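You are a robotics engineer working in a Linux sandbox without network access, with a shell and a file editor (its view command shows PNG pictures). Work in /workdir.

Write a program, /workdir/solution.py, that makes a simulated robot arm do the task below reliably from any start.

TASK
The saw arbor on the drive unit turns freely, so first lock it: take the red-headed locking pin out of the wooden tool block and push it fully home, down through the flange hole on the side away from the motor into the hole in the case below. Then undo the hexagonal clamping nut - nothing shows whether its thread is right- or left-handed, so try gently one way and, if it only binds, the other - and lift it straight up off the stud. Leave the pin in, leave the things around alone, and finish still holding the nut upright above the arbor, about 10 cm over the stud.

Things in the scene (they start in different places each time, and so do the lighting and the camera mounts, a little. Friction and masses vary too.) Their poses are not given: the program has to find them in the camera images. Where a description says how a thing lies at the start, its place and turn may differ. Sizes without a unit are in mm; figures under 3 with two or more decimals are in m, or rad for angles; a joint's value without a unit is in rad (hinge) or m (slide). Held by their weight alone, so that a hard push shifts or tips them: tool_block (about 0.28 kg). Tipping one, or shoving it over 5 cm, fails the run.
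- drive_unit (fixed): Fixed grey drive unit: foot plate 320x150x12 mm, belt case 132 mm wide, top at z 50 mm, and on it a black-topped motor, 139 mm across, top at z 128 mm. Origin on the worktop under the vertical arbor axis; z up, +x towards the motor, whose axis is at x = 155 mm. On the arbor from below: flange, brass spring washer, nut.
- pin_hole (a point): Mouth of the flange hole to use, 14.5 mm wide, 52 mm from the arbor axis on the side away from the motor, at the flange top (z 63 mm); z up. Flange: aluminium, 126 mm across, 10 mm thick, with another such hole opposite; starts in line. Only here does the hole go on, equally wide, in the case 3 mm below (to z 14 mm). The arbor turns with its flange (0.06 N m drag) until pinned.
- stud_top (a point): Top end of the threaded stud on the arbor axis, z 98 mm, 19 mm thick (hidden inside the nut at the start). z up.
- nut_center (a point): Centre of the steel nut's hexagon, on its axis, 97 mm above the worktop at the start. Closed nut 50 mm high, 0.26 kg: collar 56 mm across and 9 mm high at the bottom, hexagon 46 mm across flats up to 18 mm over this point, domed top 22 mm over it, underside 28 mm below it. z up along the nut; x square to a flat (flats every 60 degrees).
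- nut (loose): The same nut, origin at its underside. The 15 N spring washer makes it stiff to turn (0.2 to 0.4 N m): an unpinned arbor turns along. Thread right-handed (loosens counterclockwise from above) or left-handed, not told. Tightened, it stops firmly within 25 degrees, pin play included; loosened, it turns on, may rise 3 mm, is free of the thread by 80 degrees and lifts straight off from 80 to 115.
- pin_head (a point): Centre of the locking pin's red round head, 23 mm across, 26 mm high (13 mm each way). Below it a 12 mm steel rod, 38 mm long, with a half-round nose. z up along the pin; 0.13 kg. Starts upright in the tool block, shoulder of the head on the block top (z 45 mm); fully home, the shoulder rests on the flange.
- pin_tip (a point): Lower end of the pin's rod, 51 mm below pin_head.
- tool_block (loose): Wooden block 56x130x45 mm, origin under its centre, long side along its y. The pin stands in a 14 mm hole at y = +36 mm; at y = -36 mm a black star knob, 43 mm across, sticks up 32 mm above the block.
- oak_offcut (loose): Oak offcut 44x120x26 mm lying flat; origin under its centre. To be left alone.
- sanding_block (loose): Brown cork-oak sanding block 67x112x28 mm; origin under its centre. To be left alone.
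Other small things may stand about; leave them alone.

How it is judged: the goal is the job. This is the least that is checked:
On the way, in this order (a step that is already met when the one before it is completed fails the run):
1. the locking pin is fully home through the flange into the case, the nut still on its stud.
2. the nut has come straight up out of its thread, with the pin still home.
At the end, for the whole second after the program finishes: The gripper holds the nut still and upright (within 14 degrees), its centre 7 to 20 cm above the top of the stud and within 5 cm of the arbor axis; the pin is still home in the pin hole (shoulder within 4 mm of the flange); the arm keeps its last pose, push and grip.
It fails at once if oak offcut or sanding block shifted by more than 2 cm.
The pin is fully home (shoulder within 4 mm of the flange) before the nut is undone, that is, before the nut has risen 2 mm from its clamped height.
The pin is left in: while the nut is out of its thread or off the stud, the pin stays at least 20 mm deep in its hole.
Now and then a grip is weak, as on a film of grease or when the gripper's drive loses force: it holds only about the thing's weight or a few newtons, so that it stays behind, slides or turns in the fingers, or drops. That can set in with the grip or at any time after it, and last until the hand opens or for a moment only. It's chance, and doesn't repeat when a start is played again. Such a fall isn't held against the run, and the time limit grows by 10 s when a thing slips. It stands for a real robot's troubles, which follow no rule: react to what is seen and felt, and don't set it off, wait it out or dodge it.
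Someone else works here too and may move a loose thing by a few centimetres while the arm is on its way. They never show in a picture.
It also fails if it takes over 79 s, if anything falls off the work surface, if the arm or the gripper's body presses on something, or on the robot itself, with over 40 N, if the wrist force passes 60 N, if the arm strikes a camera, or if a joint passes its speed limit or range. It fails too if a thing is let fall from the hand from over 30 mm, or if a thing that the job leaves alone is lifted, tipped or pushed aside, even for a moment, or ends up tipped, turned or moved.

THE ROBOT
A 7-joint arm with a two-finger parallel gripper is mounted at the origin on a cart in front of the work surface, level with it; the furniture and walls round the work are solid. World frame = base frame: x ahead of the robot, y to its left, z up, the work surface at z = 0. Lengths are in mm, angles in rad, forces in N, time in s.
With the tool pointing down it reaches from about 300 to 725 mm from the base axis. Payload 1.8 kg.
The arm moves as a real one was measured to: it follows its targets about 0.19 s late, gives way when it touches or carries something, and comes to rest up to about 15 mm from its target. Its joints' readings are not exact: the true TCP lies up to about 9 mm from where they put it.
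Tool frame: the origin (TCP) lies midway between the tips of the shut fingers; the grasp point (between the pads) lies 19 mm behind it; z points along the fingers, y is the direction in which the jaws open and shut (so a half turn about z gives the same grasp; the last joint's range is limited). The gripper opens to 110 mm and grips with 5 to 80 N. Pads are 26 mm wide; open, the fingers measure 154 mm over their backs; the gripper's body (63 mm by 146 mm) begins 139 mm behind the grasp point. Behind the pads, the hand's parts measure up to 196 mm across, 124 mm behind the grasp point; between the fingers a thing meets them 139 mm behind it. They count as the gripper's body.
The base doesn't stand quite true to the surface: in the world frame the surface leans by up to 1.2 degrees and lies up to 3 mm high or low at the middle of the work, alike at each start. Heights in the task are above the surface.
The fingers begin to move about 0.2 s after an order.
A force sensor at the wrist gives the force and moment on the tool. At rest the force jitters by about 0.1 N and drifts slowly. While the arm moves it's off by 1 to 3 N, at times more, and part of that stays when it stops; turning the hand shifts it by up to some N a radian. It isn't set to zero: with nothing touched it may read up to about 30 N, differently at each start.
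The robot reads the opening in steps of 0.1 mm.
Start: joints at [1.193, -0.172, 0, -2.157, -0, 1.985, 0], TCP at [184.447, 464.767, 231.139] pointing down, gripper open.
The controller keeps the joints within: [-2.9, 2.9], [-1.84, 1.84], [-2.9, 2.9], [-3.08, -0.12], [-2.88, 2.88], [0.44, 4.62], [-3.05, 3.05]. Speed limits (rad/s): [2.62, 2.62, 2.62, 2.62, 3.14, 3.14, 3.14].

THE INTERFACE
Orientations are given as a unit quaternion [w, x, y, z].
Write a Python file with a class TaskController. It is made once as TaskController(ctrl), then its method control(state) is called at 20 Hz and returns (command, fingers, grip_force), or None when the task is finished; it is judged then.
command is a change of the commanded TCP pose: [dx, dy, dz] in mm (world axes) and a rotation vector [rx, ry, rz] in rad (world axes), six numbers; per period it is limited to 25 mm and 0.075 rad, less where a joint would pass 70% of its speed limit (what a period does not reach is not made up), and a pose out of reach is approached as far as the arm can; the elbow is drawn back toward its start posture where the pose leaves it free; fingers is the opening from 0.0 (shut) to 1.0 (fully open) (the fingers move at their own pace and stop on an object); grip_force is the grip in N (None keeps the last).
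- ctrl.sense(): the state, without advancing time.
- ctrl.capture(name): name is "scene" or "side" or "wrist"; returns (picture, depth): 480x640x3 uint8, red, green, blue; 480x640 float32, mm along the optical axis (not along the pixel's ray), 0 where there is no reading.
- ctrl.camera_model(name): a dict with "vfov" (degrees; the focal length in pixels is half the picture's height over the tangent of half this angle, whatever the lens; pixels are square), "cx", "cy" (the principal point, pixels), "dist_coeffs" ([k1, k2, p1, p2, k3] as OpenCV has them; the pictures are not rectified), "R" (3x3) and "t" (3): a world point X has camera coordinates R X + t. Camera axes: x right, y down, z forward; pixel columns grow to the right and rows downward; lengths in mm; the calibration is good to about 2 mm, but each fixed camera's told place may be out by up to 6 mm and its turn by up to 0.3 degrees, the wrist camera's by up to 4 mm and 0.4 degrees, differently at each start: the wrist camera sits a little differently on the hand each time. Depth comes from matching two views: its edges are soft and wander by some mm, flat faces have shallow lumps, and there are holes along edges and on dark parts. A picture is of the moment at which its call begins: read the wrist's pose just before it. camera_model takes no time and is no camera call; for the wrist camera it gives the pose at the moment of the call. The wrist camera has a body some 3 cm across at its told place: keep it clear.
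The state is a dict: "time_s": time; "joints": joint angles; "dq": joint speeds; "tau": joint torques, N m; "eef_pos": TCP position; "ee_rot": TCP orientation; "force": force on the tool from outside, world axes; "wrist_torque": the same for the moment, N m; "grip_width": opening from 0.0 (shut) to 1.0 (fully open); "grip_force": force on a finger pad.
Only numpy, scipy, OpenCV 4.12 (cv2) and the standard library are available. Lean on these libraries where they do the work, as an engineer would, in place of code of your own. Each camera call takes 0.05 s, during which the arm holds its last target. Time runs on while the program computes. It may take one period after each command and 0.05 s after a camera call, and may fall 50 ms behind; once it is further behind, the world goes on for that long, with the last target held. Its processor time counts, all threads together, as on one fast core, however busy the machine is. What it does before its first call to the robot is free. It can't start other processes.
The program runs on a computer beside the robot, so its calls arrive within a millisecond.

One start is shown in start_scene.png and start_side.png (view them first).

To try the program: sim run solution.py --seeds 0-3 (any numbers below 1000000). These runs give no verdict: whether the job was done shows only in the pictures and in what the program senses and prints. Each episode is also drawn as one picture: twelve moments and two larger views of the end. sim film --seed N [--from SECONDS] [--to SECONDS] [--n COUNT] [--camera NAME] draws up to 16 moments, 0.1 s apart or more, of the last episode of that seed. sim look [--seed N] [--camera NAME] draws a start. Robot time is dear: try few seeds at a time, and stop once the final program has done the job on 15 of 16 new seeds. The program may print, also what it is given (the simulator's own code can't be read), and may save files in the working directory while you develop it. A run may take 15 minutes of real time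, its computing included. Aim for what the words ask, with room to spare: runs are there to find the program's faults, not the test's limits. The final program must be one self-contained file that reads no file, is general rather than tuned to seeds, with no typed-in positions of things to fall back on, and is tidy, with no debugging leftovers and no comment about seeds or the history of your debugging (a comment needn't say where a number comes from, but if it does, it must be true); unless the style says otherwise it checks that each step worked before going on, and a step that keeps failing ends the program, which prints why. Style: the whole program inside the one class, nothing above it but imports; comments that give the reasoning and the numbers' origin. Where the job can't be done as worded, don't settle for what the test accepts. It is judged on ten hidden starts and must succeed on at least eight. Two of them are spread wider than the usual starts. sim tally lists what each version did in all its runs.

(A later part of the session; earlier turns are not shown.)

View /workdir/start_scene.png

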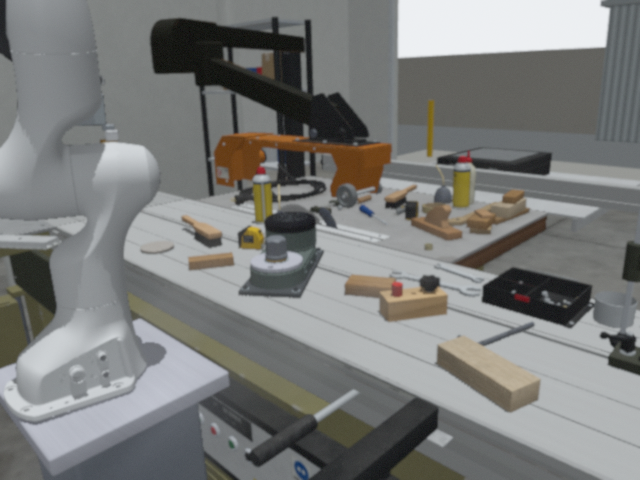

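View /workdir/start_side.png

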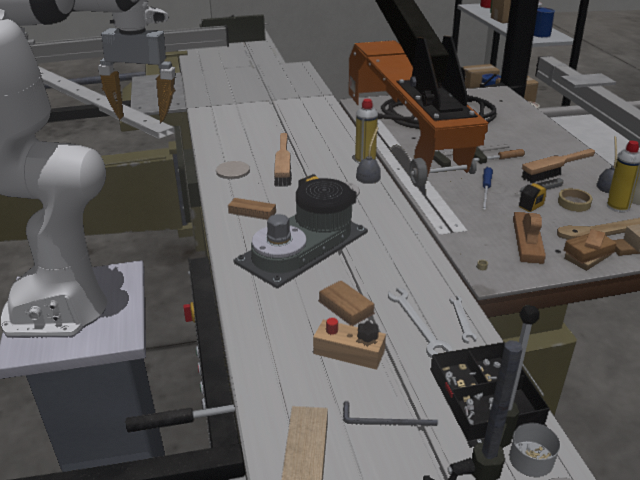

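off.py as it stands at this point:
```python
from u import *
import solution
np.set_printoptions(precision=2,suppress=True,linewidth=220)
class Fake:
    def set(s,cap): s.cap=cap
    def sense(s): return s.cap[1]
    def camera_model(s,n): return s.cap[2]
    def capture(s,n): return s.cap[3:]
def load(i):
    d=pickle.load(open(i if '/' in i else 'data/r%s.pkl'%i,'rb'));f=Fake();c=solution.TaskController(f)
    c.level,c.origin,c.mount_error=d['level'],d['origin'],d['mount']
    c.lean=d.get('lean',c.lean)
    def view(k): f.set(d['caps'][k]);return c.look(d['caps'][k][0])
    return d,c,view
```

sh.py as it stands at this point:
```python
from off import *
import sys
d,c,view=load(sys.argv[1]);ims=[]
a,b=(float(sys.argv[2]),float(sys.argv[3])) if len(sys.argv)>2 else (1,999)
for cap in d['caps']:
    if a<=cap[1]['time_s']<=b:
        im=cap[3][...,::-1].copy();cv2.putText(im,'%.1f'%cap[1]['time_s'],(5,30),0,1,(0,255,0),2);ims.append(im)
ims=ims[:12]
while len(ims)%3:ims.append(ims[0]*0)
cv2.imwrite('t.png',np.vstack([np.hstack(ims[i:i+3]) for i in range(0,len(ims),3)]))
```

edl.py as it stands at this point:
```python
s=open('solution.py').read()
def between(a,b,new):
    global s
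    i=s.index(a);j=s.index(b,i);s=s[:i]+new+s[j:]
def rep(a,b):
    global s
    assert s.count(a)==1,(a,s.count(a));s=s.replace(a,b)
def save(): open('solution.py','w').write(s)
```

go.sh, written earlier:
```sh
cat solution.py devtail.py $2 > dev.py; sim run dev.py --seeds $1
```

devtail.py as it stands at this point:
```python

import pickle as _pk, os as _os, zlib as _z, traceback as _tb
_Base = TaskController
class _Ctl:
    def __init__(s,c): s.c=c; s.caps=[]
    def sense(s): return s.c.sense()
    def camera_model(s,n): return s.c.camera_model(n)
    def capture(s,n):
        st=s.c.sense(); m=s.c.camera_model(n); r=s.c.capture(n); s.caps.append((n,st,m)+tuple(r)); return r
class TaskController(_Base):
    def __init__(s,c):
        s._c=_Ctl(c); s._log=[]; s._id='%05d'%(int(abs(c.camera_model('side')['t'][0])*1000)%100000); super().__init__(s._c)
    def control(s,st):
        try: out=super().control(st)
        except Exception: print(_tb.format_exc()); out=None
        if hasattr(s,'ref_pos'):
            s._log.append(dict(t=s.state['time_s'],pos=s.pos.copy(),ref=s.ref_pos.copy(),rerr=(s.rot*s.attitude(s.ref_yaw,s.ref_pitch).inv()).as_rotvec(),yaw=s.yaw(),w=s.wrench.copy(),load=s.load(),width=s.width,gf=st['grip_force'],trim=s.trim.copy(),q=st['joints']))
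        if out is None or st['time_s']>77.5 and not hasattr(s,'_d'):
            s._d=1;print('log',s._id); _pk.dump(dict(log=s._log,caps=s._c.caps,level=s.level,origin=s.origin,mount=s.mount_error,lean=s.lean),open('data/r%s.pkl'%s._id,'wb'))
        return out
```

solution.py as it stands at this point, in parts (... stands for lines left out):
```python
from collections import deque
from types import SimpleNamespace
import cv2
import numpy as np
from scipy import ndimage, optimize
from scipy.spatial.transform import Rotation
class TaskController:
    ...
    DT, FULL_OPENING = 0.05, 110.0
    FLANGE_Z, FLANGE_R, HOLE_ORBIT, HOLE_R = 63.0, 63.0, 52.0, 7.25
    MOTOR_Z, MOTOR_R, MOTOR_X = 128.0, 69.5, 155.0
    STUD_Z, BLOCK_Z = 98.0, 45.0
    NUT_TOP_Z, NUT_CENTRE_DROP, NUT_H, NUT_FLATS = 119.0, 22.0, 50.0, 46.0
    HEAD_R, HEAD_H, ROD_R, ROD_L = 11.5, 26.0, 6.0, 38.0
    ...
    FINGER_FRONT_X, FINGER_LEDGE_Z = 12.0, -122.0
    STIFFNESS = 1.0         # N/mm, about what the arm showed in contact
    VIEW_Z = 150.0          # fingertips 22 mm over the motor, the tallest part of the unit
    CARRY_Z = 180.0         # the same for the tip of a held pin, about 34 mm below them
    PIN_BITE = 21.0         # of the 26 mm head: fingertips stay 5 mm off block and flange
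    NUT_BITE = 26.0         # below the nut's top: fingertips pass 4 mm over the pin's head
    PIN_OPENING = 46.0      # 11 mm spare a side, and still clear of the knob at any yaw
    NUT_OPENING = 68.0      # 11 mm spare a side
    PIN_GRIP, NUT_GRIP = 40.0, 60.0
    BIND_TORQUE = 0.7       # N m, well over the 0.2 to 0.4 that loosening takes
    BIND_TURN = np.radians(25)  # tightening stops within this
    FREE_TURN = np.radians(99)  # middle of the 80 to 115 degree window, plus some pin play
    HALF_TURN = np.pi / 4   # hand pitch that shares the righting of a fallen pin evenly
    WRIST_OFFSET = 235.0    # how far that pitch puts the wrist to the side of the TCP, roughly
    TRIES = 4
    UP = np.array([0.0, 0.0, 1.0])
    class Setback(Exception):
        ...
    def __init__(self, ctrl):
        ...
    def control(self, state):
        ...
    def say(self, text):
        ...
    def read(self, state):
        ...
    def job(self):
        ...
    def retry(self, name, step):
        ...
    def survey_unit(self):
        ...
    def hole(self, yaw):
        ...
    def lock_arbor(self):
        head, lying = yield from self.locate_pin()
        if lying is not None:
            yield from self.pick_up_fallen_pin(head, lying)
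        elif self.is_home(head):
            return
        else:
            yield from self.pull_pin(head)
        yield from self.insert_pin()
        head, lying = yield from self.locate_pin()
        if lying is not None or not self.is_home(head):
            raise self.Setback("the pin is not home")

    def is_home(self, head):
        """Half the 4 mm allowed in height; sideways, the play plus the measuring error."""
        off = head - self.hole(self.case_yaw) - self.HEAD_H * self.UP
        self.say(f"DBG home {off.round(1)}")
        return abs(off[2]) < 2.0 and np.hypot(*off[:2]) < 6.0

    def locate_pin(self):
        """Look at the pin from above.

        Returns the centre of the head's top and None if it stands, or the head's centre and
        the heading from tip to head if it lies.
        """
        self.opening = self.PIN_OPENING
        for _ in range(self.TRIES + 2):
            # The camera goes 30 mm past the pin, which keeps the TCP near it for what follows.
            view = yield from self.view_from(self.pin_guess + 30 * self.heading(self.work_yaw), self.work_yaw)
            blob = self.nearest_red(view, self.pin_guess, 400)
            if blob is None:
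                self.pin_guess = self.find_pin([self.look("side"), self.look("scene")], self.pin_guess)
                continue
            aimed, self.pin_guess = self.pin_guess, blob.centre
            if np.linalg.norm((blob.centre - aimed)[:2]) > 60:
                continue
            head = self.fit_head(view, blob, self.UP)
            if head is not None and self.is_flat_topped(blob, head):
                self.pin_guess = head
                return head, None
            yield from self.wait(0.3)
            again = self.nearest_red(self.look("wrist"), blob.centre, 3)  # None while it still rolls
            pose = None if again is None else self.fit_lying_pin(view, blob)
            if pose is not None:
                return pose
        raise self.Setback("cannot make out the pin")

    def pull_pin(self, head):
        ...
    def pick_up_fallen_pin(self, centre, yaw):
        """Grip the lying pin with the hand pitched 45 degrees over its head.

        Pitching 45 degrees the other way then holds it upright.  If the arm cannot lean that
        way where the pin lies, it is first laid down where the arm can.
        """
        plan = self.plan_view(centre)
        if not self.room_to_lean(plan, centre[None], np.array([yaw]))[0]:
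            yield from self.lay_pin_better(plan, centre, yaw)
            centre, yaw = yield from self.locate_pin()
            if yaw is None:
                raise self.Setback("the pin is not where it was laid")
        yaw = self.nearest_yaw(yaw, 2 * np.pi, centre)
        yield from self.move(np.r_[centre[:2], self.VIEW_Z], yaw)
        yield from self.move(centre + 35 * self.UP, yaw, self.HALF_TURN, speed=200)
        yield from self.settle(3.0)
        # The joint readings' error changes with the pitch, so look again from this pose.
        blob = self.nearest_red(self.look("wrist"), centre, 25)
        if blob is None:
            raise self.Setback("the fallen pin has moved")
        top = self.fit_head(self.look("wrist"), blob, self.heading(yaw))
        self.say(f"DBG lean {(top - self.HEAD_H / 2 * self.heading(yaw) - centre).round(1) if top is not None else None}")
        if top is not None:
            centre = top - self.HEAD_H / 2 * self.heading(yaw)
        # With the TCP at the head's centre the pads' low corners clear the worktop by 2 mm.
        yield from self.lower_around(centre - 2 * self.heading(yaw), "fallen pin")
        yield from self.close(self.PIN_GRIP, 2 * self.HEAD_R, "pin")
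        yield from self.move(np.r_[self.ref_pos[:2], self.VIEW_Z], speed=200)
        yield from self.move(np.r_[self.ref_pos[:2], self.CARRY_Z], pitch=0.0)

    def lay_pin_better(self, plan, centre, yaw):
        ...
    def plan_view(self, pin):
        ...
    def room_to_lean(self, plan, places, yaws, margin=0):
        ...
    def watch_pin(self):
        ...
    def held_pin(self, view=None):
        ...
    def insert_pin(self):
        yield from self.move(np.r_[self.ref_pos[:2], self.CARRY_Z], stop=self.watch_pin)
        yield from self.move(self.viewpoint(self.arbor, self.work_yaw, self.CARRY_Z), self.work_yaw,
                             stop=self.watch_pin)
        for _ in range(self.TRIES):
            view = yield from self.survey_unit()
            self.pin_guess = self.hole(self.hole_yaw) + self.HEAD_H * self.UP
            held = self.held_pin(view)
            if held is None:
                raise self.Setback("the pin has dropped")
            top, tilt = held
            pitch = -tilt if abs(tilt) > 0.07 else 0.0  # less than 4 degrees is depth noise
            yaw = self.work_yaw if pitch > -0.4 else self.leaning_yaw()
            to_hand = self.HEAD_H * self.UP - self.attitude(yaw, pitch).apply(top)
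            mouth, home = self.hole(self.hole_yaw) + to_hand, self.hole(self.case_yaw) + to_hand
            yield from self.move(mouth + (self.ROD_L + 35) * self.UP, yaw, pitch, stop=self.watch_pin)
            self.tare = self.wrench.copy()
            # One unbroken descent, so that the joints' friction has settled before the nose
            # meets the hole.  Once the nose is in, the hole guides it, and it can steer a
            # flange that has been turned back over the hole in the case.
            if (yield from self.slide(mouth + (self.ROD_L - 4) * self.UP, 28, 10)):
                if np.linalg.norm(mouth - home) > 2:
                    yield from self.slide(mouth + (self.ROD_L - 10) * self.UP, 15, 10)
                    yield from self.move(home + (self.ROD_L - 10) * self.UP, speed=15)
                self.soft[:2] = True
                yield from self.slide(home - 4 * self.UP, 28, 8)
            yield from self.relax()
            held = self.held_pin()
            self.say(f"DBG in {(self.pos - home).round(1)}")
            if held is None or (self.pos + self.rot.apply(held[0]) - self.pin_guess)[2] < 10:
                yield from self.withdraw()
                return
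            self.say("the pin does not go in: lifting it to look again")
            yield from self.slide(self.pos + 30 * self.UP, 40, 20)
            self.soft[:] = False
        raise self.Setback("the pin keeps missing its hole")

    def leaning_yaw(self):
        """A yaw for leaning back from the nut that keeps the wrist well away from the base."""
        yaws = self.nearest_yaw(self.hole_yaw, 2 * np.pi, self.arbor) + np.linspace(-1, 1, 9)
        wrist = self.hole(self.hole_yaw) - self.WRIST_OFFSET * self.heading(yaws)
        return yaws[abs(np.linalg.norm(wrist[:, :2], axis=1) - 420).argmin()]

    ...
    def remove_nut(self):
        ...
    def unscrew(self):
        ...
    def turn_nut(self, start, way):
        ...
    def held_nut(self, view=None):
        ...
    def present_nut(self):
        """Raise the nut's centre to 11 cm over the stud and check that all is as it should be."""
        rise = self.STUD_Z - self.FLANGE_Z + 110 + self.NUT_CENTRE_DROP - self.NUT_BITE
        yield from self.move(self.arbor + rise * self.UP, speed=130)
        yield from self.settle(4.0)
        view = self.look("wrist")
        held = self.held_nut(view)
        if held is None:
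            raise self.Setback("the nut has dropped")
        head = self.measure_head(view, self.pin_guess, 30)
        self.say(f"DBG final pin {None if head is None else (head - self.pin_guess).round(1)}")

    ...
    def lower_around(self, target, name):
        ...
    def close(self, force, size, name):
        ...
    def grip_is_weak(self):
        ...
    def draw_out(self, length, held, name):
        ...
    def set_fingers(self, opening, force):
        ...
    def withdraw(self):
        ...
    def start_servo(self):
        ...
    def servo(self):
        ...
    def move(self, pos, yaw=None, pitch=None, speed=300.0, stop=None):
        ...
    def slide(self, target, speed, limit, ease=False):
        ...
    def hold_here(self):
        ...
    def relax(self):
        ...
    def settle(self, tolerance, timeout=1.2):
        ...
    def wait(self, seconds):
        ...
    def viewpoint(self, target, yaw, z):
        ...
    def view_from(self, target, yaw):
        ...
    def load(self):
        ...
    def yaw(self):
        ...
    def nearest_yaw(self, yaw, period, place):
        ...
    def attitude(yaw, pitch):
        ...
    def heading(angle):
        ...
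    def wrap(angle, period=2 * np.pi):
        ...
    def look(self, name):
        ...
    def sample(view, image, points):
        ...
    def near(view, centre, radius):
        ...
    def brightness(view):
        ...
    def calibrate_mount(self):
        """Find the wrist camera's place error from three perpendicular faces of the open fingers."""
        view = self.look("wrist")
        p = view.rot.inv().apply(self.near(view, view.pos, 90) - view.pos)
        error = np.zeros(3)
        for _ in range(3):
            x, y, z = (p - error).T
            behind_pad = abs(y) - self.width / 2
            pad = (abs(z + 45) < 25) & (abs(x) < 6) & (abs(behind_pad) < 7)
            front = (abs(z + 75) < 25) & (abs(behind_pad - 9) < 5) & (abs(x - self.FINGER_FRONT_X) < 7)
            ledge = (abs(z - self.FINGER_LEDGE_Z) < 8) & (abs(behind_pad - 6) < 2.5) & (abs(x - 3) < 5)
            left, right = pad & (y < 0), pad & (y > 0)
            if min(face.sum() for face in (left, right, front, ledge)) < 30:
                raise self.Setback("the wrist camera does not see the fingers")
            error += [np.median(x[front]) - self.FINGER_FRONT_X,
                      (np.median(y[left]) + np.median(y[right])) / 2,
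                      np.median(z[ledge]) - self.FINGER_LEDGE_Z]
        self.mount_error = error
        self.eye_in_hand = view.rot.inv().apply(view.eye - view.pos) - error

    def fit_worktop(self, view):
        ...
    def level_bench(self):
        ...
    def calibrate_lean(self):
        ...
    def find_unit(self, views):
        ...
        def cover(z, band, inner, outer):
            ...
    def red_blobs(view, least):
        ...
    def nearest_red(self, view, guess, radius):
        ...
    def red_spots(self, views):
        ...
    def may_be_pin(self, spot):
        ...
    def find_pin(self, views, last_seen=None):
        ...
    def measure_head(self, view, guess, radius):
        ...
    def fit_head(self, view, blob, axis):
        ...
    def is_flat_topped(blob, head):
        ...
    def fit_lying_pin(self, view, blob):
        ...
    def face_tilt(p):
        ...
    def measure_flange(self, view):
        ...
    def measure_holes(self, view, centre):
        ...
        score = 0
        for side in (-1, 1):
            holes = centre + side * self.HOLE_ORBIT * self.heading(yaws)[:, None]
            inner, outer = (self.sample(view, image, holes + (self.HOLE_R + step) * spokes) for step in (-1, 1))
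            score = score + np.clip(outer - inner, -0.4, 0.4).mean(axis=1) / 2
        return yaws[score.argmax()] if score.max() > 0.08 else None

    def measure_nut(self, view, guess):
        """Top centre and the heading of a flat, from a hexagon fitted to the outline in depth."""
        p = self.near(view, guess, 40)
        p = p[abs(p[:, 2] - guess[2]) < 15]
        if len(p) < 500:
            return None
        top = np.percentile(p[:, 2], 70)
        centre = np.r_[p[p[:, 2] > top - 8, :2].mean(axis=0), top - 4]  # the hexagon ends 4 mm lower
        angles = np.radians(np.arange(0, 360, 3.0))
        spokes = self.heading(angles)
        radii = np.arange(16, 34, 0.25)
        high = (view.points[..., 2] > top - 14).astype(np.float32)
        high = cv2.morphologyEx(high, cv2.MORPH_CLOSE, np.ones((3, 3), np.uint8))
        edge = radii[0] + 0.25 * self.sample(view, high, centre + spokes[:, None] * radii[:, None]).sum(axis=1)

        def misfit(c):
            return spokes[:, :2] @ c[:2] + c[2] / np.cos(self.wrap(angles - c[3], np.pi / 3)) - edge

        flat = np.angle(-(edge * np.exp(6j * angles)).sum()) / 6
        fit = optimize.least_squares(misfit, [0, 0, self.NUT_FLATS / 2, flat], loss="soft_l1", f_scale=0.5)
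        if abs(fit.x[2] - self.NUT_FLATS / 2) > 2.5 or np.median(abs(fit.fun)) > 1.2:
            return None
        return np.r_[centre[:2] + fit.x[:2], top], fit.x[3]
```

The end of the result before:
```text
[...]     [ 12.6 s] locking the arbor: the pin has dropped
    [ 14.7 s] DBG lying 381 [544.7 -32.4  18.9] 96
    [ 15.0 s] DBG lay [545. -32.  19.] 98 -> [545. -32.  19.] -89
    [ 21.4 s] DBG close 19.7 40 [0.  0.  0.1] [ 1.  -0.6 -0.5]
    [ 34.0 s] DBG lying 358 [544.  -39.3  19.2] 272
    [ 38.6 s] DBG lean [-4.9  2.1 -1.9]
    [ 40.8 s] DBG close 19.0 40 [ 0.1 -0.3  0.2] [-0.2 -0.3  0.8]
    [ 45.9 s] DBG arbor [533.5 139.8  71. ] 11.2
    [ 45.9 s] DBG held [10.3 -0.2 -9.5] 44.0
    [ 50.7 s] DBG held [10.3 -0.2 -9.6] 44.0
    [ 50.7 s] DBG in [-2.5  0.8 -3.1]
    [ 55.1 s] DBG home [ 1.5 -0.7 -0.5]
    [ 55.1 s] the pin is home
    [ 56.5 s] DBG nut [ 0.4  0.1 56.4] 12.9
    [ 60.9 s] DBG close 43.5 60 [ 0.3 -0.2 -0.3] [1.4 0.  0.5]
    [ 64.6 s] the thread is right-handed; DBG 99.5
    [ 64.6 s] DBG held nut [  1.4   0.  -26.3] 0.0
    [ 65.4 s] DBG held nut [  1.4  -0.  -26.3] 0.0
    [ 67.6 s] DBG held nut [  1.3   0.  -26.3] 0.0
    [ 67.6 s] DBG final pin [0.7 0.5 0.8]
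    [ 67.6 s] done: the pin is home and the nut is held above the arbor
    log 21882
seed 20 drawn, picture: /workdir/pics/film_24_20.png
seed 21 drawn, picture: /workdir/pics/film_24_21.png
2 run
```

```bash
cd /workdir; python3 - <<'E'
from off import *
d,c,v=load('21882')
for r in [r for r in d['log'] if 21<r['t']<53][::8]:
    print('%.2f'%r['t'],r['pos'].round(1),(r['pos']-r['ref']).round(1),np.degrees(r['rerr']).round(1),'%.1f'%np.degrees(r['yaw']),r['load'][0].round(1),r['q'],'%.1f'%r['width'])
E
python3 sh.py 21882 30 56
```

View /workdir/t.png

```bash
cd /workdir; sim film --seed 21 --from 36 --to 52 --n 8 --camera side
```

```text
21.04 [545.8 -32.9  11.4] [ 1.1 -0.6 -0.1] [-0.1 -0.2  0.1] -81.9 [-0.1  0.1 -0.2] [-0.08  0.26  0.02 -2.25 -0.03  2.53  1.4 ] 37.0
21.44 [545.7 -32.9  10.9] [ 1.  -0.6 -8.2] [-0.1 -0.2  0.2] -81.8 [-0.1  0.1  0. ] [-0.08  0.26  0.02 -2.25 -0.03  2.53  1.4 ] 19.7
21.84 [550.7 -34.3  38.2] [  6.   -1.9 -84.4] [-0.2  0.2  0.1] -81.9 [ 0.2  0.4 -3.4] [-0.08  0.22  0.02 -2.22 -0.03  2.45  1.4 ] 19.7
22.24 [555.  -34.9 146.7] [10.3 -2.5 -3.3] [-0.5 -0.9 -1.7] -82.3 [-0.4  0.   1. ] [-0.08  0.05  0.02 -2.14 -0.03  2.22  1.4 ] 19.7
22.64 [547.5 -32.1 148.9] [ 2.8  0.2 -1.1] [-0.1  0.1 -7. ] -77.4 [ 0.   0.1 -1.2] [-0.07  0.04  0.02 -2.14 -0.02  2.19  1.31] 19.7
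23.04 [546.5 -32.2 147.9] [ 1.8  0.2 -2.1] [ -0.    0.2 -10.9] -63.3 [ 0.  -0.2 -1. ] [-0.07  0.04  0.02 -2.14 -0.01  2.19  1.06] 19.7
23.44 [546.5 -32.1 147.9] [ 1.8  0.2 -2.1] [ -0.    0.2 -13.4] -42.3 [ 0.8  0.5 -0.8] [-0.07  0.04  0.02 -2.14 -0.01  2.19  0.69] 19.7
23.84 [546.5 -32.1 147.8] [ 1.8  0.3 -2.2] [ -0.    0.2 -14.5] -17.0 [ 0.3  0.2 -1.4] [-0.07  0.04  0.02 -2.14 -0.01  2.19  0.25] 19.7
24.24 [546.8 -32.1 148.6] [ 2.1  0.3 -1.4] [ -0.    0.1 -14.3] 10.3 [ 0.7  0.7 -1.4] [-0.07  0.04  0.02 -2.14 -0.01  2.19 -0.23] 19.7
24.64 [546.1 -32.  149.4] [ 1.4  0.4 -0.6] [  0.    0.1 -12.7] 37.2 [ 0.9  0.5 -1. ] [-0.07  0.04  0.02 -2.14 -0.01  2.19 -0.7 ] 19.7
25.04 [545.  -31.9 149.6] [ 0.3  0.5 -0.4] [ 0.   0.1 -9.7] 61.2 [ 1.   0.9 -1.1] [-0.07  0.03  0.02 -2.15 -0.01  2.19 -1.11] 19.7
25.44 [544.4 -31.9 149.8] [-0.3  0.5 -0.2] [ 0.   0.1 -5.6] 79.7 [ 0.9  0.5 -0.9] [-0.07  0.03  0.02 -2.15 -0.01  2.19 -1.44] 19.7
25.84 [544.2 -32.3 150. ] [-0.5  0.  -0. ] [ 0.   0.1 -0.6] 90.1 [ 0.2  1.2 -1.3] [-0.07  0.03  0.02 -2.15 -0.01  2.19 -1.62] 19.7
26.24 [538.8 -32.1 143.2] [-5.9  0.3 43.7] [0.1 0.6 0.9] 91.6 [0.5 0.7 0.1] [-0.07  0.03  0.02 -2.16 -0.01  2.2  -1.65] 19.7
26.64 [534.6 -31.2  75.1] [-10.1   1.2  34.6] [0.2 0.4 1. ] 91.7 [ 0.4  0.5 -1.7] [-0.07  0.12  0.02 -2.25 -0.01  2.37 -1.65] 19.7
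27.04 [537.  -32.2  36.6] [-7.7  0.2 -2.7] [0.3 0.4 0.9] 91.6 [ 0.3  0.8 -1.8] [-0.07  0.2   0.02 -2.26 -0.01  2.46 -1.65] 19.7
27.44 [541.7 -30.9  38.7] [-3.   1.4 -0.6] [ 0.3 -0.2  0.1] 90.7 [ 0.3  0.9 -1. ] [-0.07  0.2   0.01 -2.26 -0.01  2.47 -1.63] 19.7
27.84 [545.9 -31.5  41.6] [1.2 0.8 3.6] [ 0.2 -0.6 -0.2] 90.5 [0. 0. 0.] [-0.07  0.2   0.01 -2.25 -0.01  2.47 -1.62] 19.7
28.24 [543.  -31.1  35.1] [-1.7  1.3  7. ] [ 0.2  0.1 -0.1] 90.5 [0.7 0.1 0.3] [-0.06  0.21  0.01 -2.25 -0.01  2.47 -1.62] 19.7
28.64 [543.1 -32.   23.2] [-1.6  0.4  5.1] [ 0.2  0.5 -0. ] 90.6 [-0.2 -0.   0. ] [-0.06  0.24  0.01 -2.24 -0.02  2.49 -1.62] 19.7
29.04 [546.2 -32.4  13.5] [ 1.5 -0.1  5.4] [0.  0.1 0. ] 90.7 [ 0.4 -0.1 -0.3] [-0.06  0.26  0.   -2.24 -0.02  2.51 -1.62] 19.7
29.44 [547.3 -32.5  10.9] [ 0.7 -0.   0.1] [-0.  -0.1 -0. ] 90.7 [-0.3  0.3  3.1] [-0.06  0.27  0.   -2.24 -0.02  2.52 -1.62] 19.7
29.84 [547.3 -32.6  10.9] [ 0.7 -0.2  0.1] [-0.  -0.1 -0. ] 90.6 [0.4 0.  1.3] [-0.06  0.27  0.   -2.24 -0.02  2.52 -1.62] 40.1
30.24 [547.3 -32.8  10.9] [  0.6  -0.3 -16.4] [-0.  -0.1 -0. ] 90.6 [0.2 0.1 1.3] [-0.06  0.27  0.   -2.24 -0.02  2.52 -1.62] 41.6
30.64 [552.7 -33.   35.3] [  6.   -0.5 -45.1] [-0.1 -0.9 -0. ] 90.6 [-0.1 -0.3  0.6] [-0.06  0.22  0.   -2.24 -0.02  2.48 -1.62] 41.7
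31.04 [552.4 -33.6  99.7] [  5.7  -1.1 -33.9] [-0.3 -0.8 -0.1] 90.5 [ 0.2 -0.1  1.6] [-0.06  0.11  0.   -2.19 -0.02  2.33 -1.62] 41.7
31.44 [549.4 -33.9 144.7] [ 3.1 -1.2 -5.3] [-0.4 -0.6  0.5] 90.4 [0.1 0.  1.8] [-0.06  0.04  0.   -2.15 -0.02  2.22 -1.62] 41.7
31.84 [545.7 -35.3 151. ] [6.4 2.7 1. ] [-0.4  0.  11.1] 86.1 [ 0.7 -0.3  1.9] [-0.06  0.03  0.   -2.14 -0.02  2.19 -1.55] 46.0
32.24 [540.2 -42.5 150. ] [12.9  4.4  0. ] [-0.3  0.3 16.2] 65.8 [0.5 0.1 0.5] [-0.06  0.03 -0.01 -2.16 -0.02  2.19 -1.21] 46.0
32.64 [525.1 -51.7 150.8] [9.5 3.9 0.8] [-0.2  0.6 14.5] 39.4 [ 1.1 -0.   1.1] [-0.07 -0.01 -0.02 -2.2  -0.02  2.19 -0.77] 46.0
33.04 [510.7 -59.9 151.2] [1.  0.2 1.2] [-0.2  0.9  5.7] 17.9 [ 1.  -0.7  1.1] [-0.09 -0.05 -0.02 -2.24 -0.02  2.19 -0.41] 46.0
33.44 [505.9 -61.6 151.1] [-3.7 -1.4  1.1] [-0.2  0.5 -1.2] 10.8 [ 0.3 -0.3  1.3] [-0.1  -0.07 -0.02 -2.26 -0.02  2.2  -0.29] 46.0
33.89 [508.2 -61.1 150.4] [-1.4 -0.9  0.4] [-0.1 -0.  -1.1] 10.9 [ 0.  -0.7  1. ] [-0.1  -0.07 -0.02 -2.27 -0.02  2.21 -0.29] 46.0
34.47 [508.6 -59.4 150.4] [-3.2 -0.6  0.4] [ 0.1 -0.1  6.2] 11.4 [ 0.5 -0.8  1.1] [-0.1  -0.07 -0.02 -2.27 -0.01  2.21 -0.31] 46.0
34.87 [510.1 -55.9 150.7] [-8.8 -1.4  0.7] [ 0.1 -0.3 13.7] -1.3 [-0.2 -0.6  1.2] [-0.1  -0.07 -0.01 -2.27 -0.01  2.22 -0.08] 46.0
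35.27 [517.5 -50.6 151.4] [-10.4  -1.5   1.4] [ 0.  -0.5 16.4] -25.0 [ 0.4 -1.1  1.9] [-0.1  -0.05  0.   -2.25 -0.01  2.22  0.35] 46.0
35.67 [529.5 -46.  150.2] [-7.2 -2.4  0.2] [ 0.  -0.6 14.8] -52.2 [ 0.2 -0.9  0.8] [-0.1  -0.02  0.01 -2.21 -0.01  2.22  0.83] 46.0
36.07 [540.8 -42.8 149.5] [-2.  -2.7 -0.5] [ 0.1 -0.8  8.6] -75.8 [-0.8 -1.7  0.4] [-0.1   0.01  0.02 -2.18 -0.01  2.22  1.25] 46.0
36.47 [547.1 -39.2 148.8] [3.1 0.1 4.7] [-2.6 -0.8 -0.6] -88.6 [-0.6 -0.5  1.3] [-0.09  0.03  0.02 -2.16 -0.01  2.21  1.48] 46.0
36.87 [542.7 -30.7 130.3] [-1.3  8.6 35.4] [-15.5   0.   -2.5] -90.6 [-0.1  0.6  2.6] [-0.14  0.07 -0.01 -2.15  0.21  2.2   1.31] 46.0
37.27 [530.2 -41.7  74.1] [-13.9  -2.4  19.2] [-10.2   1.5  -2.5] -91.7 [-1.3 -1.4  0.6] [-0.35  0.31 -0.03 -2.05  0.62  2.02  0.83] 46.0
37.67 [540.  -39.1  43.1] [ -4.    0.2 -11. ] [ 0.   0.6 -1.3] -89.9 [-0.  -0.1 -0.3] [-0.47  0.5   0.02 -1.92  0.72  1.91  0.68] 46.0
38.07 [553.5 -33.5  56. ] [9.5 5.8 1.8] [ 0.9 -1.  -0.3] -87.3 [-0.1  0.1  1.3] [-0.49  0.51  0.06 -1.88  0.72  1.9   0.68] 46.0
38.47 [547.6 -39.   54.1] [ 3.6  0.3 -0.1] [ 0.3 -0.5  0.3] -87.2 [-0.4 -0.   0.8] [-0.51  0.51  0.07 -1.88  0.69  1.9   0.69] 46.0
38.97 [542.8 -36.1  52.6] [ 3.7 -0.9 14.2] [0.6 0.3 0.3] -88.0 [0.1 0.  0. ] [-0.53  0.51  0.09 -1.89  0.68  1.9   0.7 ] 46.0
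39.37 [535.9 -33.3  36.7] [-3.2  1.9 14.3] [ 0.2  0.9 -0.3] -89.3 [-0.5  0.1 -0.4] [-0.54  0.52  0.11 -1.92  0.67  1.94  0.7 ] 46.0
39.77 [537.  -34.4  19.2] [-2.1  0.8  1.9] [ 0.   0.2 -0.1] -88.4 [ 0.   0.2 -0. ] [-0.56  0.55  0.13 -1.92  0.67  1.97  0.67] 46.0
40.17 [537.5 -34.4  16.4] [-1.6  0.8 -0.9] [ 0.1 -0.1  0.1] -87.9 [-0.5 -0.3 -0.1] [-0.57  0.55  0.15 -1.92  0.67  1.98  0.67] 46.0
40.57 [538.8 -35.4  17.9] [-0.3 -0.2  0.6] [ 0.  -0.3  0.3] -87.4 [-0.1  0.  -0.2] [-0.58  0.55  0.16 -1.92  0.66  1.98  0.67] 46.0
40.97 [538.9 -35.5  18.1] [ -0.2  -0.3 -13. ] [ 0.  -0.4  0.3] -87.3 [ 0.3 -0.1 -0.3] [-0.59  0.56  0.17 -1.92  0.66  1.98  0.67] 19.0
41.37 [547.9 -37.9  39.7] [  8.8  -2.7 -63.7] [-0.5 -0.6 -0.2] -87.7 [ 0.3  0.4 -2.4] [-0.6   0.52  0.18 -1.9   0.64  1.96  0.71] 19.0
41.77 [550.  -38.9 122.3] [ 10.9  -3.7 -27.7] [-0.5 -0.9 -0.3] -87.4 [-0.1 -0.1 -0.5] [-0.62  0.39  0.19 -1.88  0.63  1.83  0.79] 19.0
42.17 [544.  -38.7 147.1] [  4.9  -3.5 -13.4] [12.9  0.9  0.3] -88.0 [-0.8 -0.7 -2.5] [-0.61  0.33  0.2  -1.88  0.59  1.8   0.85] 19.0
42.57 [549.8 -31.  165.1] [ 10.8   4.2 -11.8] [14.8  2.1  0.8] -87.5 [-0.   0.2 -0.7] [-0.46  0.14  0.24 -1.99  0.31  2.    1.15] 19.0
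42.97 [537.6 -24.  181.2] [0.2 7.9 1.2] [ 0.9  1.1 -1.9] -87.6 [-0.1  0.7 -1. ] [-0.33 -0.    0.28 -2.1   0.01  2.09  1.48] 19.0
43.37 [531.5 -27.  176.1] [  5.2 -17.5  -3.9] [ -1.    0.5 -12.1] -81.8 [ 0.5 -1.3 -1. ] [-0.3  -0.03  0.26 -2.15 -0.02  2.12  1.4 ] 19.0
43.77 [519.2   1.8 177.9] [ 10.3 -23.9  -2.1] [ -1.5   0.3 -16.5] -61.3 [ 0.2 -0.6 -1.5] [-0.22 -0.07  0.24 -2.19 -0.02  2.12  1.1 ] 19.0
44.17 [500.5  37.3 178.7] [ 10.3 -26.1  -1.3] [ -2.1   0.1 -16.7] -34.7 [ 0.3 -0.9 -1.1] [-0.13 -0.12  0.22 -2.24 -0.02  2.13  0.71] 19.0
44.57 [482.5  72.5 179.3] [  7.3 -21.   -0.7] [ -2.2  -0.1 -12.5] -9.2 [ 1.1 -0.9 -0.9] [-0.03 -0.16  0.2  -2.29 -0.02  2.13  0.34] 19.0
44.97 [470.3  97.3 179.9] [ 1.1 -8.5 -0.1] [-1.8 -0.1 -3.7] 8.3 [ 0.6 -0.6 -1.6] [ 0.05 -0.19  0.17 -2.31 -0.01  2.13  0.08] 19.0
45.37 [468.8 103.7 172.4] [-0.4 -2.1 22.4] [-0.5 -0.6  0.9] 12.9 [ 1.2 -1.2 -0.6] [ 0.08 -0.19  0.14 -2.34  0.    2.17 -0.01] 19.0
45.77 [464.8 104.3 147.7] [-4.4 -1.6 -2.3] [-0.1  0.1  0.8] 12.8 [ 1.4 -0.6 -1.2] [ 0.1  -0.16  0.13 -2.38  0.01  2.22 -0.01] 19.0
46.22 [469.8 106.5 150. ] [-0.6 -1.5 -0.6] [-0.8  3.4 -4.5] 12.7 [ 0.6 -0.6 -1.6] [ 0.11 -0.16  0.11 -2.37  0.01  2.23 -0.  ] 19.0
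46.62 [487.9 117.1 146.8] [13.5  1.9 -5.7] [ -4.   8. -12.] 22.9 [ 0.8  0.2 -1.1] [ 0.16 -0.21  0.06 -2.49  0.05  2.43 -0.21] 19.0
47.02 [486.5 116.2 151.4] [ 7.3 -7.4 -3.3] [ -6.9   6.5 -12.8] 42.4 [0.8 0.1 0.1] [ 0.37 -0.36 -0.24 -2.71  0.35  2.7  -0.9 ] 19.0
47.42 [479.3 118.5 148.9] [ -2.7 -10.1  -7.1] [-4.7  1.7 -6.9] 61.4 [ 1.2 -0.9 -1.5] [ 0.71 -0.42 -0.73 -2.73  0.69  2.66 -1.68] 19.0
47.82 [480.1 131.9 159.9] [-2.1  3.  12.3] [ 1.4 -1.4  0.7] 70.1 [0.9 0.6 1.3] [ 0.82 -0.39 -0.92 -2.66  0.81  2.51 -1.96] 19.0
48.22 [482.9 132.9 143.8] [0.7 4.  7.3] [-0.1 -0.1  0.5] 69.2 [1.  0.9 0.8] [ 0.82 -0.31 -0.9  -2.64  0.87  2.5  -1.99] 19.0
48.62 [481.5 127.9 130. ] [-0.7 -1.   4.7] [-0.1  0.1  0. ] 68.5 [0.5 0.7 1.1] [ 0.77 -0.26 -0.86 -2.64  0.95  2.48 -2.07] 19.0
49.02 [481.8 129.5 120.8] [-0.4  0.8  6.5] [ 0. -0.  0.] 68.6 [0.6 0.8 1.1] [ 0.72 -0.2  -0.8  -2.63  1.03  2.46 -2.13] 19.0
49.42 [480.8 128.8 107.8] [-1.5  0.1  4.7] [-0.1  0.2  0.1] 68.5 [0.3 0.5 1. ] [ 0.64 -0.15 -0.73 -2.62  1.1   2.43 -2.2 ] 19.0
49.82 [480.2 128.9  97.4] [-2.   0.2  5.6] [-0.1  0.1  0.1] 68.5 [0.4 0.7 1.4] [ 0.57 -0.1  -0.65 -2.62  1.16  2.41 -2.25] 19.0
50.22 [479.8 129.   86.4] [-2.4  0.3  5.8] [-0.  0.  0.] 68.6 [0.2 0.8 1.2] [ 0.49 -0.06 -0.57 -2.62  1.22  2.4  -2.3 ] 19.0
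50.62 [479.7 129.4  79.9] [ 0.1  0.4 -2.2] [0.1 0.  0.1] 68.6 [-1.3  0.2  2.2] [ 0.42 -0.04 -0.5  -2.61  1.25  2.39 -2.33] 19.0
51.07 [479.7 129.9  80. ] [-0.   0.3  0.1] [ 0.  -0.   0.2] 68.8 [-0.9  0.2  0.9] [ 0.35 -0.04 -0.44 -2.61  1.25  2.39 -2.33] 19.0
51.47 [481.8 130.2  81.5] [2.  0.7 1.6] [ 0.  -0.2  0.1] 68.8 [0.6 0.6 2.1] [ 0.3  -0.04 -0.38 -2.61  1.25  2.39 -2.33] 40.9
51.87 [483.8 129.8  84.9] [  4.    0.3 -33.6] [ 0.1 -0.3 -0.2] 68.6 [0.7 0.8 1.5] [ 0.25 -0.04 -0.33 -2.61  1.25  2.39 -2.32] 41.1
52.27 [488.9 130.1 132.9] [  9.2   0.6 -17.1] [ 0.3 -0.6 -0.2] 68.6 [1.  0.6 2. ] [ 0.2  -0.16 -0.29 -2.61  1.11  2.37 -2.16] 41.0
52.67 [486.2 130.2 156.6] [12.7  6.   6.6] [ 6.6 -2.7  8.1] 65.2 [ 1.1 -0.5  2. ] [ 0.16 -0.24 -0.23 -2.62  1.02  2.38 -2.  ] 46.0
```

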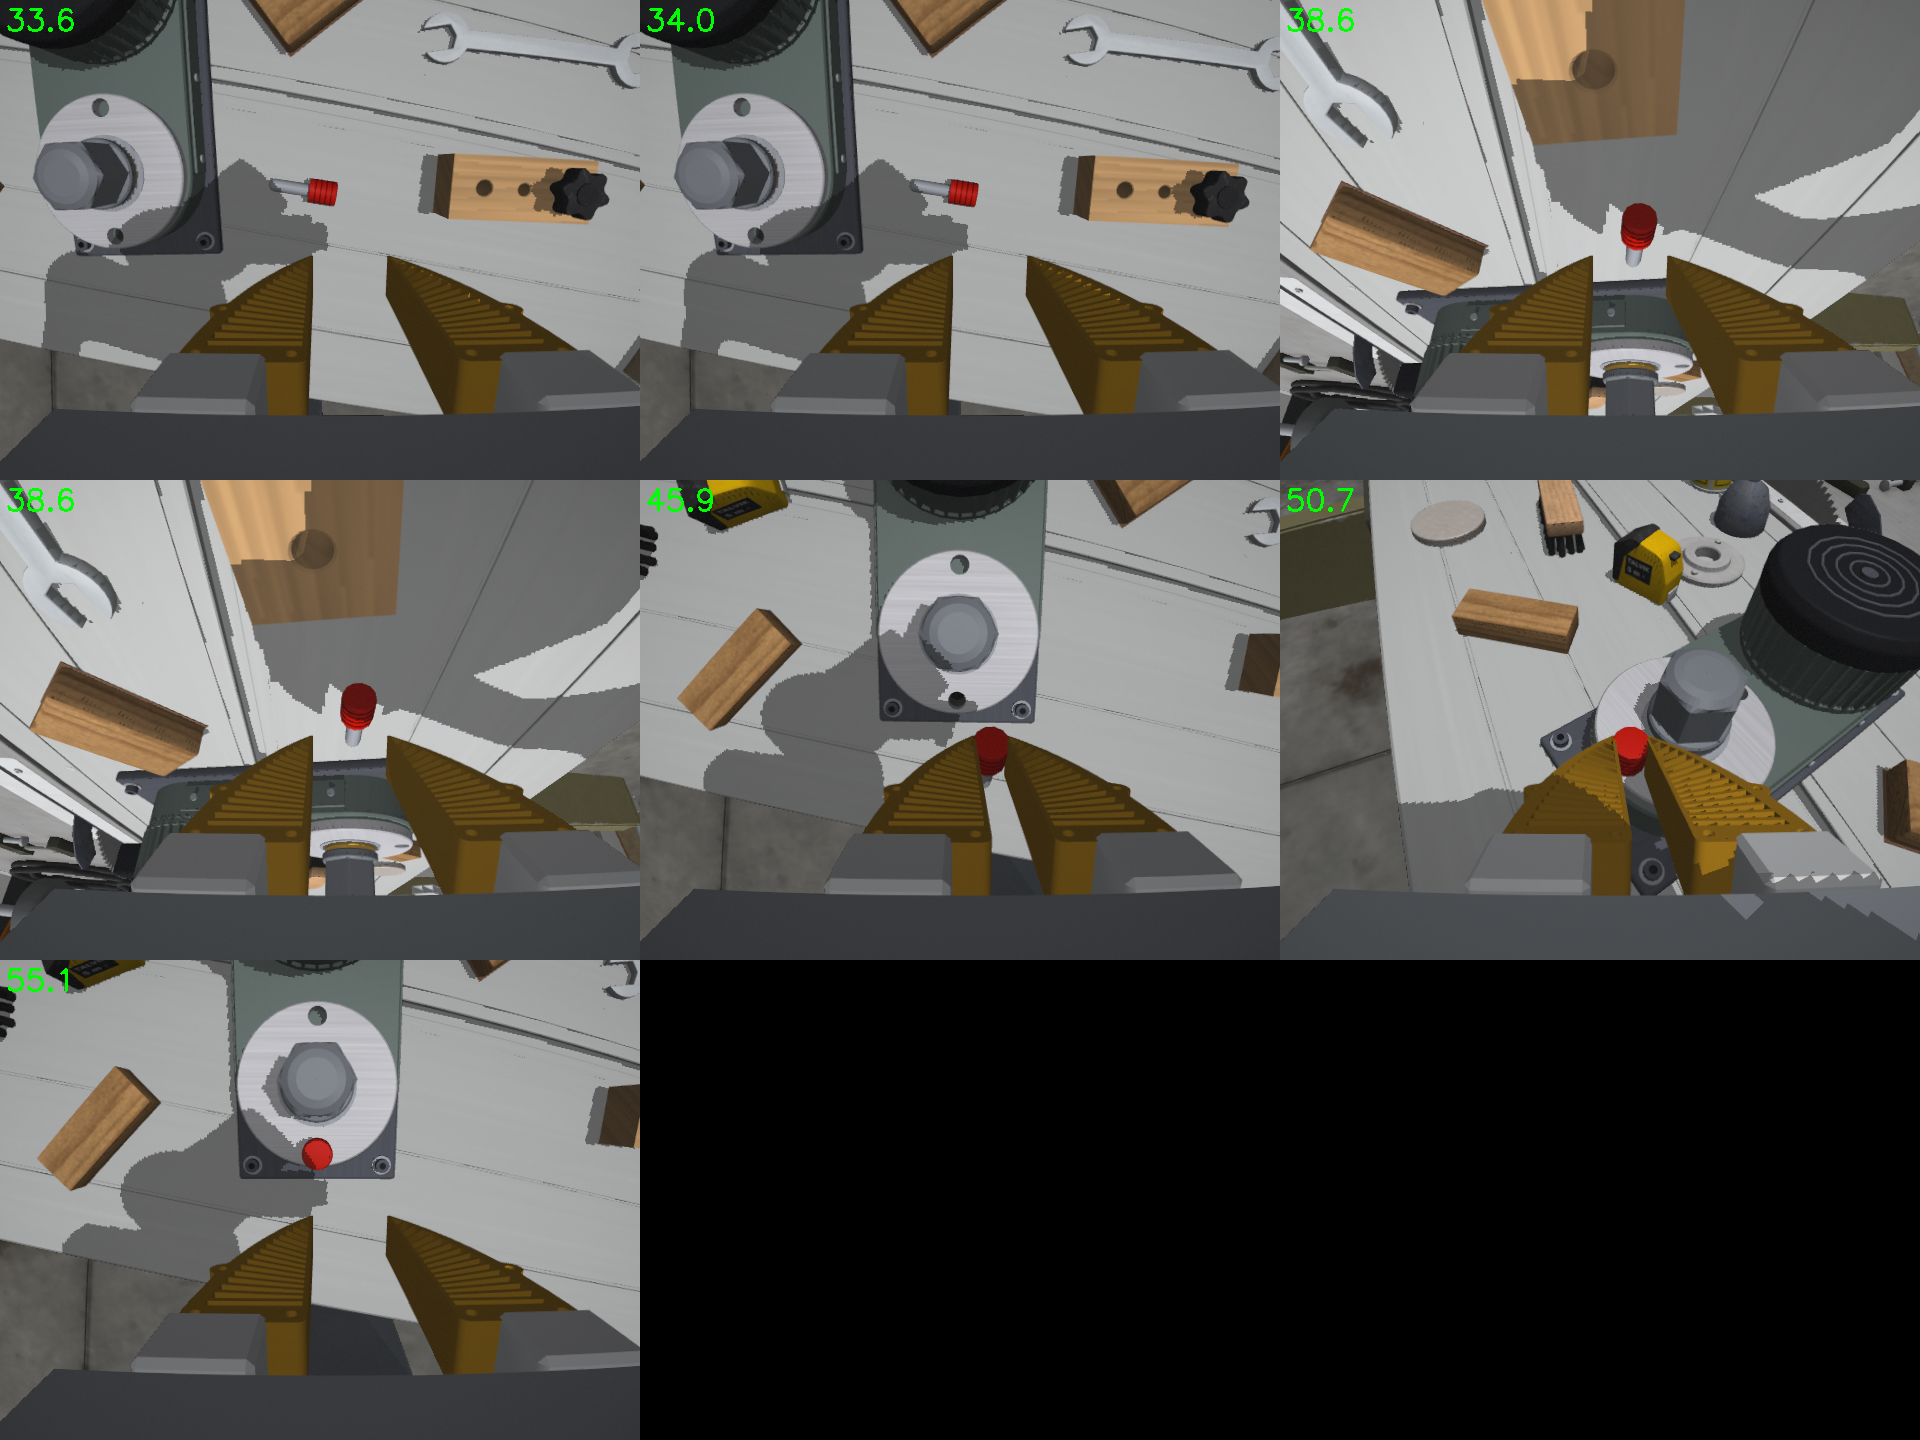

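```text
picture: /workdir/pics/part_0_21.png
```

```bash
cd /workdir; cat > ed3.py <<'E'
from edl import *
rep('''            mouth, home = self.hole(self.hole_yaw) + to_hand''','''            if pitch < -0.4:
                to_hand += yield from self.reading_shift(view, yaw, pitch)
            mouth, home = self.hole(self.hole_yaw) + to_hand''')
rep('''    def leaning_yaw(self):''','''    def reading_shift(self, upright_view, yaw, pitch):
        """How far the unit seems to move when the hand leans: the joint readings' error changes by some mm."""
        guess = self.arbor + (self.NUT_TOP_Z - self.FLANGE_Z) * self.UP
        back = self.hole(self.hole_yaw) - 45 * self.heading(yaw)  # from here the fingers do not hide the nut
        yield from self.move(np.r_[back[:2], self.VIEW_Z], yaw, pitch, stop=self.watch_pin)
        yield from self.settle(5.0)
        before, after = self.nut_top(upright_view, guess), self.nut_top(self.look("wrist"), guess)
        self.say(f"DBG shift {(after - before).round(1)}")
        return np.zeros(3) if before is None or after is None else after - before

    def leaning_yaw(self):''')
between('    def measure_nut','        angles = np.radians(np.arange(0, 360, 3.0))\n        spokes = self.heading(angles)','''    def nut_top(self, view, guess):
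        """Centre of the flat of the nut's dome."""
        p = self.near(view, guess, 30)
        p = p[abs(p[:, 2] - guess[2]) < 15]
        if len(p) < 400:
            return None
        return p[abs(p[:, 2] - np.percentile(p[:, 2], 80)) < 2.5].mean(axis=0)

    def measure_nut(self, view, guess):
        """Top centre and the heading of a flat, from a hexagon fitted to the outline in depth."""
        top = self.nut_top(view, guess)
        if top is None:
            return None
        centre = top - 4 * self.UP  # the hexagon ends 4 mm lower
''')
rep("view.points[..., 2] > top - 14","view.points[..., 2] > top[2] - 14")
rep("np.r_[centre[:2] + fit.x[:2], top], fit.x[3]","top + np.r_[fit.x[:2], 0], fit.x[3]")
rep('''            view = yield from self.view_from(self.pin_guess + 30 * self.heading(self.work_yaw), self.work_yaw)
''','''            view = yield from self.view_from(self.pin_guess + 30 * self.heading(yaw), yaw)
''')
rep('def locate_pin(self):','def locate_pin(self, yaw):')
s2=open('solution.py').read()
rep('''        head, lying = yield from self.locate_pin()
        if lying is not None:
''','''        head, lying = yield from self.locate_pin(self.work_yaw)
        if lying is not None:
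''')
rep('''        head, lying = yield from self.locate_pin()
''','''        head, lying = yield from self.locate_pin(self.work_yaw)
''')
rep('yield from self.locate_pin()','yield from self.locate_pin(self.ref_yaw)')
rep('centre + 35 * self.UP, yaw, self.HALF_TURN','centre + 45 * self.UP, yaw, self.HALF_TURN')
between('        blob = self.nearest_red(self.look("wrist"), centre, 25)','        self.say(f"DBG lean','''        view = self.look("wrist")
        blob = self.nearest_red(view, centre, 30)
        if blob is None:
            raise self.Setback("the fallen pin has moved")
        top = self.fit_head(view, blob, self.heading(yaw))
''')
save()
E
python3 ed3.py; sed -i 's/caps=s._c.caps,/caps=s._c.caps[:5]+s._c.caps[5:][-22:],/' devtail.py; rm data/r*; bash go.sh 23-26 inj_nut.py | grep -v "DBG \(arbor\|home\|unit\|held \[\|in\)"
```

```text
seed 23: ran (48.55 s, 0.05 s of it while the program computed)
  peaks (forces smoothed over 0.04 s; joint_speed as a share of its limit): {'wrist_N': 5.7, 'joint_speed': 0.38}
  printed:
    [ 11.0 s] DBG close 19.7 40 [-0.5 -0.1 -0.3] [ 1.2 -0.5 -0.6]
    [ 21.9 s] the pin is home
    [ 23.4 s] DBG nut [-0.2 -0.2 56.3] 11.2
    [ 27.8 s] DBG close 42.7 60 [ 0.5  0.1 -0.7] [ 0.5 -0.3  0.5]
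    [ 29.1 s] the nut binds at 17 degrees
    [ 33.8 s] the thread is left-handed; DBG -99.6
    [ 33.8 s] DBG held nut [  1.6  -0.1 -26.5] 1.0
    [ 34.6 s] DBG held nut [  1.5  -0.  -26.4] 1.0
    inject [ 0.77580795  0.53898184 82.77842679]
    [ 36.9 s] taking the nut off: the nut has dropped
    [ 39.5 s] DBG nut [-0.5 -0.8 59.5] -27.7
    [ 44.0 s] DBG close 42.9 60 [ 0.3 -0.3 -0.7] [ 1.8  0.6 -1.2]
    [ 44.2 s] the thread is left-handed; DBG -99.0
    [ 44.2 s] DBG held nut [ -0.2  -0.1 -28. ] 1.0
    [ 45.0 s] DBG held nut [ -0.7  -0.1 -28. ] 0.0
    [ 47.2 s] DBG held nut [ -0.7  -0.1 -28. ] 0.0
    [ 47.2 s] DBG final pin None
    [ 47.2 s] done: the pin is home and the nut is held above the arbor
    log 29071
seed 24: ran (48.8 s)
  peaks (forces smoothed over 0.04 s; joint_speed as a share of its limit): {'wrist_N': 6.41, 'joint_speed': 0.4}
  printed:
    [ 10.8 s] DBG close 19.7 40 [ 0.1 -0.2 -0.6] [ 0.8 -0.3 -1.4]
    [ 21.4 s] the pin is home
    [ 22.6 s] DBG nut [-0.2  0.3 56.3] 27.6
    [ 27.1 s] DBG close 43.6 59 [-2.8  0.1  2.3] [ 1.5 -0.4 -1.1]
    [ 28.4 s] the nut binds at 17 degrees
    [ 33.1 s] the thread is left-handed; DBG -98.9
    [ 33.1 s] DBG held nut [ -0.   -0.  -27.6] 0.0
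    [ 33.9 s] DBG held nut [  0.1  -0.1 -27.6] 0.0
    inject [ 1.92510928  1.12820056 83.35900668]
    [ 36.3 s] taking the nut off: the nut has dropped
    [ 39.8 s] DBG nut [ 0.8  0.1 59.5] -14.5
    [ 44.2 s] DBG close 43.5 60 [-0.8  0.7  0.6] [0.7 0.4 0.1]
    [ 44.5 s] the thread is left-handed; DBG -101.0
    [ 44.5 s] DBG held nut [  1.1  -0.1 -26.2] 0.0
    [ 45.2 s] DBG held nut [  1.4   0.  -23.4] 2.0
    [ 47.5 s] DBG held nut [  1.5  -0.  -23.4] 2.0
    [ 47.5 s] DBG final pin None
    [ 47.5 s] done: the pin is home and the nut is held above the arbor
    log 42301
seed 25: ran (47.5 s)
  peaks (forces smoothed over 0.04 s; joint_speed as a share of its limit): {'wrist_N': 6.23, 'joint_speed': 0.39}
  printed:
    [  9.8 s] DBG close 19.7 40 [-0.3  0.2  1. ] [ 0.2 -0.1 -0.1]
    [ 20.9 s] the pin is home
    [ 22.2 s] DBG nut [-0.1  0.2 56.4] 22.0
    [ 26.7 s] DBG close 43.5 60 [-2.4 -0.7  1.5] [ 1.4 -0.  -0.9]
    [ 28.0 s] the nut binds at 17 degrees
    [ 32.6 s] the thread is left-handed; DBG -99.6
    [ 32.6 s] DBG held nut [  0.7  -0.2 -27.5] 1.0
    [ 33.5 s] DBG held nut [ -0.   -0.1 -27.5] 0.0
    inject [  0.38187506   1.07406666 116.33322086]
    [ 35.9 s] taking the nut off: the nut has dropped
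    [ 39.4 s] DBG nut [ 0.5  0.7 59.7] -23.3
    [ 43.0 s] DBG close 43.5 59 [-0.   0.2  0.3] [0.2 0.5 0. ]
    [ 43.1 s] the thread is left-handed; DBG -103.2
    [ 43.1 s] DBG held nut [  0.9  -0.1 -26.5] 0.0
    [ 44.0 s] DBG held nut [  0.7  -0.1 -26.5] 0.0
    [ 46.1 s] DBG held nut [  1.4  -0.1 -26.5] 1.0
    [ 46.1 s] DBG final pin None
    [ 46.1 s] done: the pin is home and the nut is held above the arbor
    log 30292
seed 26: ran (44.3 s)
  peaks (forces smoothed over 0.04 s; joint_speed as a share of its limit): {'wrist_N': 4.24, 'joint_speed': 0.41}
  printed:
    [  9.6 s] DBG close 19.7 40 [ 0.2 -0.1 -1.5] [ 0.9 -0.4 -1.2]
    [ 20.3 s] the pin is home
    [ 21.9 s] DBG nut [ 0.5  0.5 56.2] -26.5
    [ 26.4 s] DBG close 42.7 59 [-0.4  0.2  0.9] [1.1 0.9 0.1]
    [ 30.0 s] the thread is right-handed; DBG 99.3
    [ 30.0 s] DBG held nut [  1.2  -0.2 -26.2] 1.0
    [ 30.8 s] DBG held nut [  1.3  -0.2 -26.1] 1.0
    inject [  1.95258443  -1.53289793 128.47191444]
    [ 33.2 s] taking the nut off: the nut has dropped
    [ 35.8 s] DBG nut [-0.1 -0.6 59.4] 28.0
    [ 39.6 s] DBG close 42.8 59 [-0.4  0.7  1.3] [ 0.8  1.8 -0.6]
    [ 39.9 s] the thread is right-handed; DBG 111.0
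    [ 39.9 s] DBG held nut [  1.   -0.2 -26.8] 0.0
    [ 40.6 s] DBG held nut [  1.6  -0.2 -26.7] 1.0
    [ 43.0 s] DBG held nut [  0.9  -0.2 -26.7] 0.0
    [ 43.0 s] DBG final pin None
    [ 43.0 s] done: the pin is home and the nut is held above the arbor
    log 34295
seed 23 drawn, picture: /workdir/pics/film_28_23.png
seed 24 drawn, picture: /workdir/pics/film_28_24.png
seed 25 drawn, picture: /workdir/pics/film_28_25.png
seed 26 drawn, picture: /workdir/pics/film_28_26.png
4 run
```

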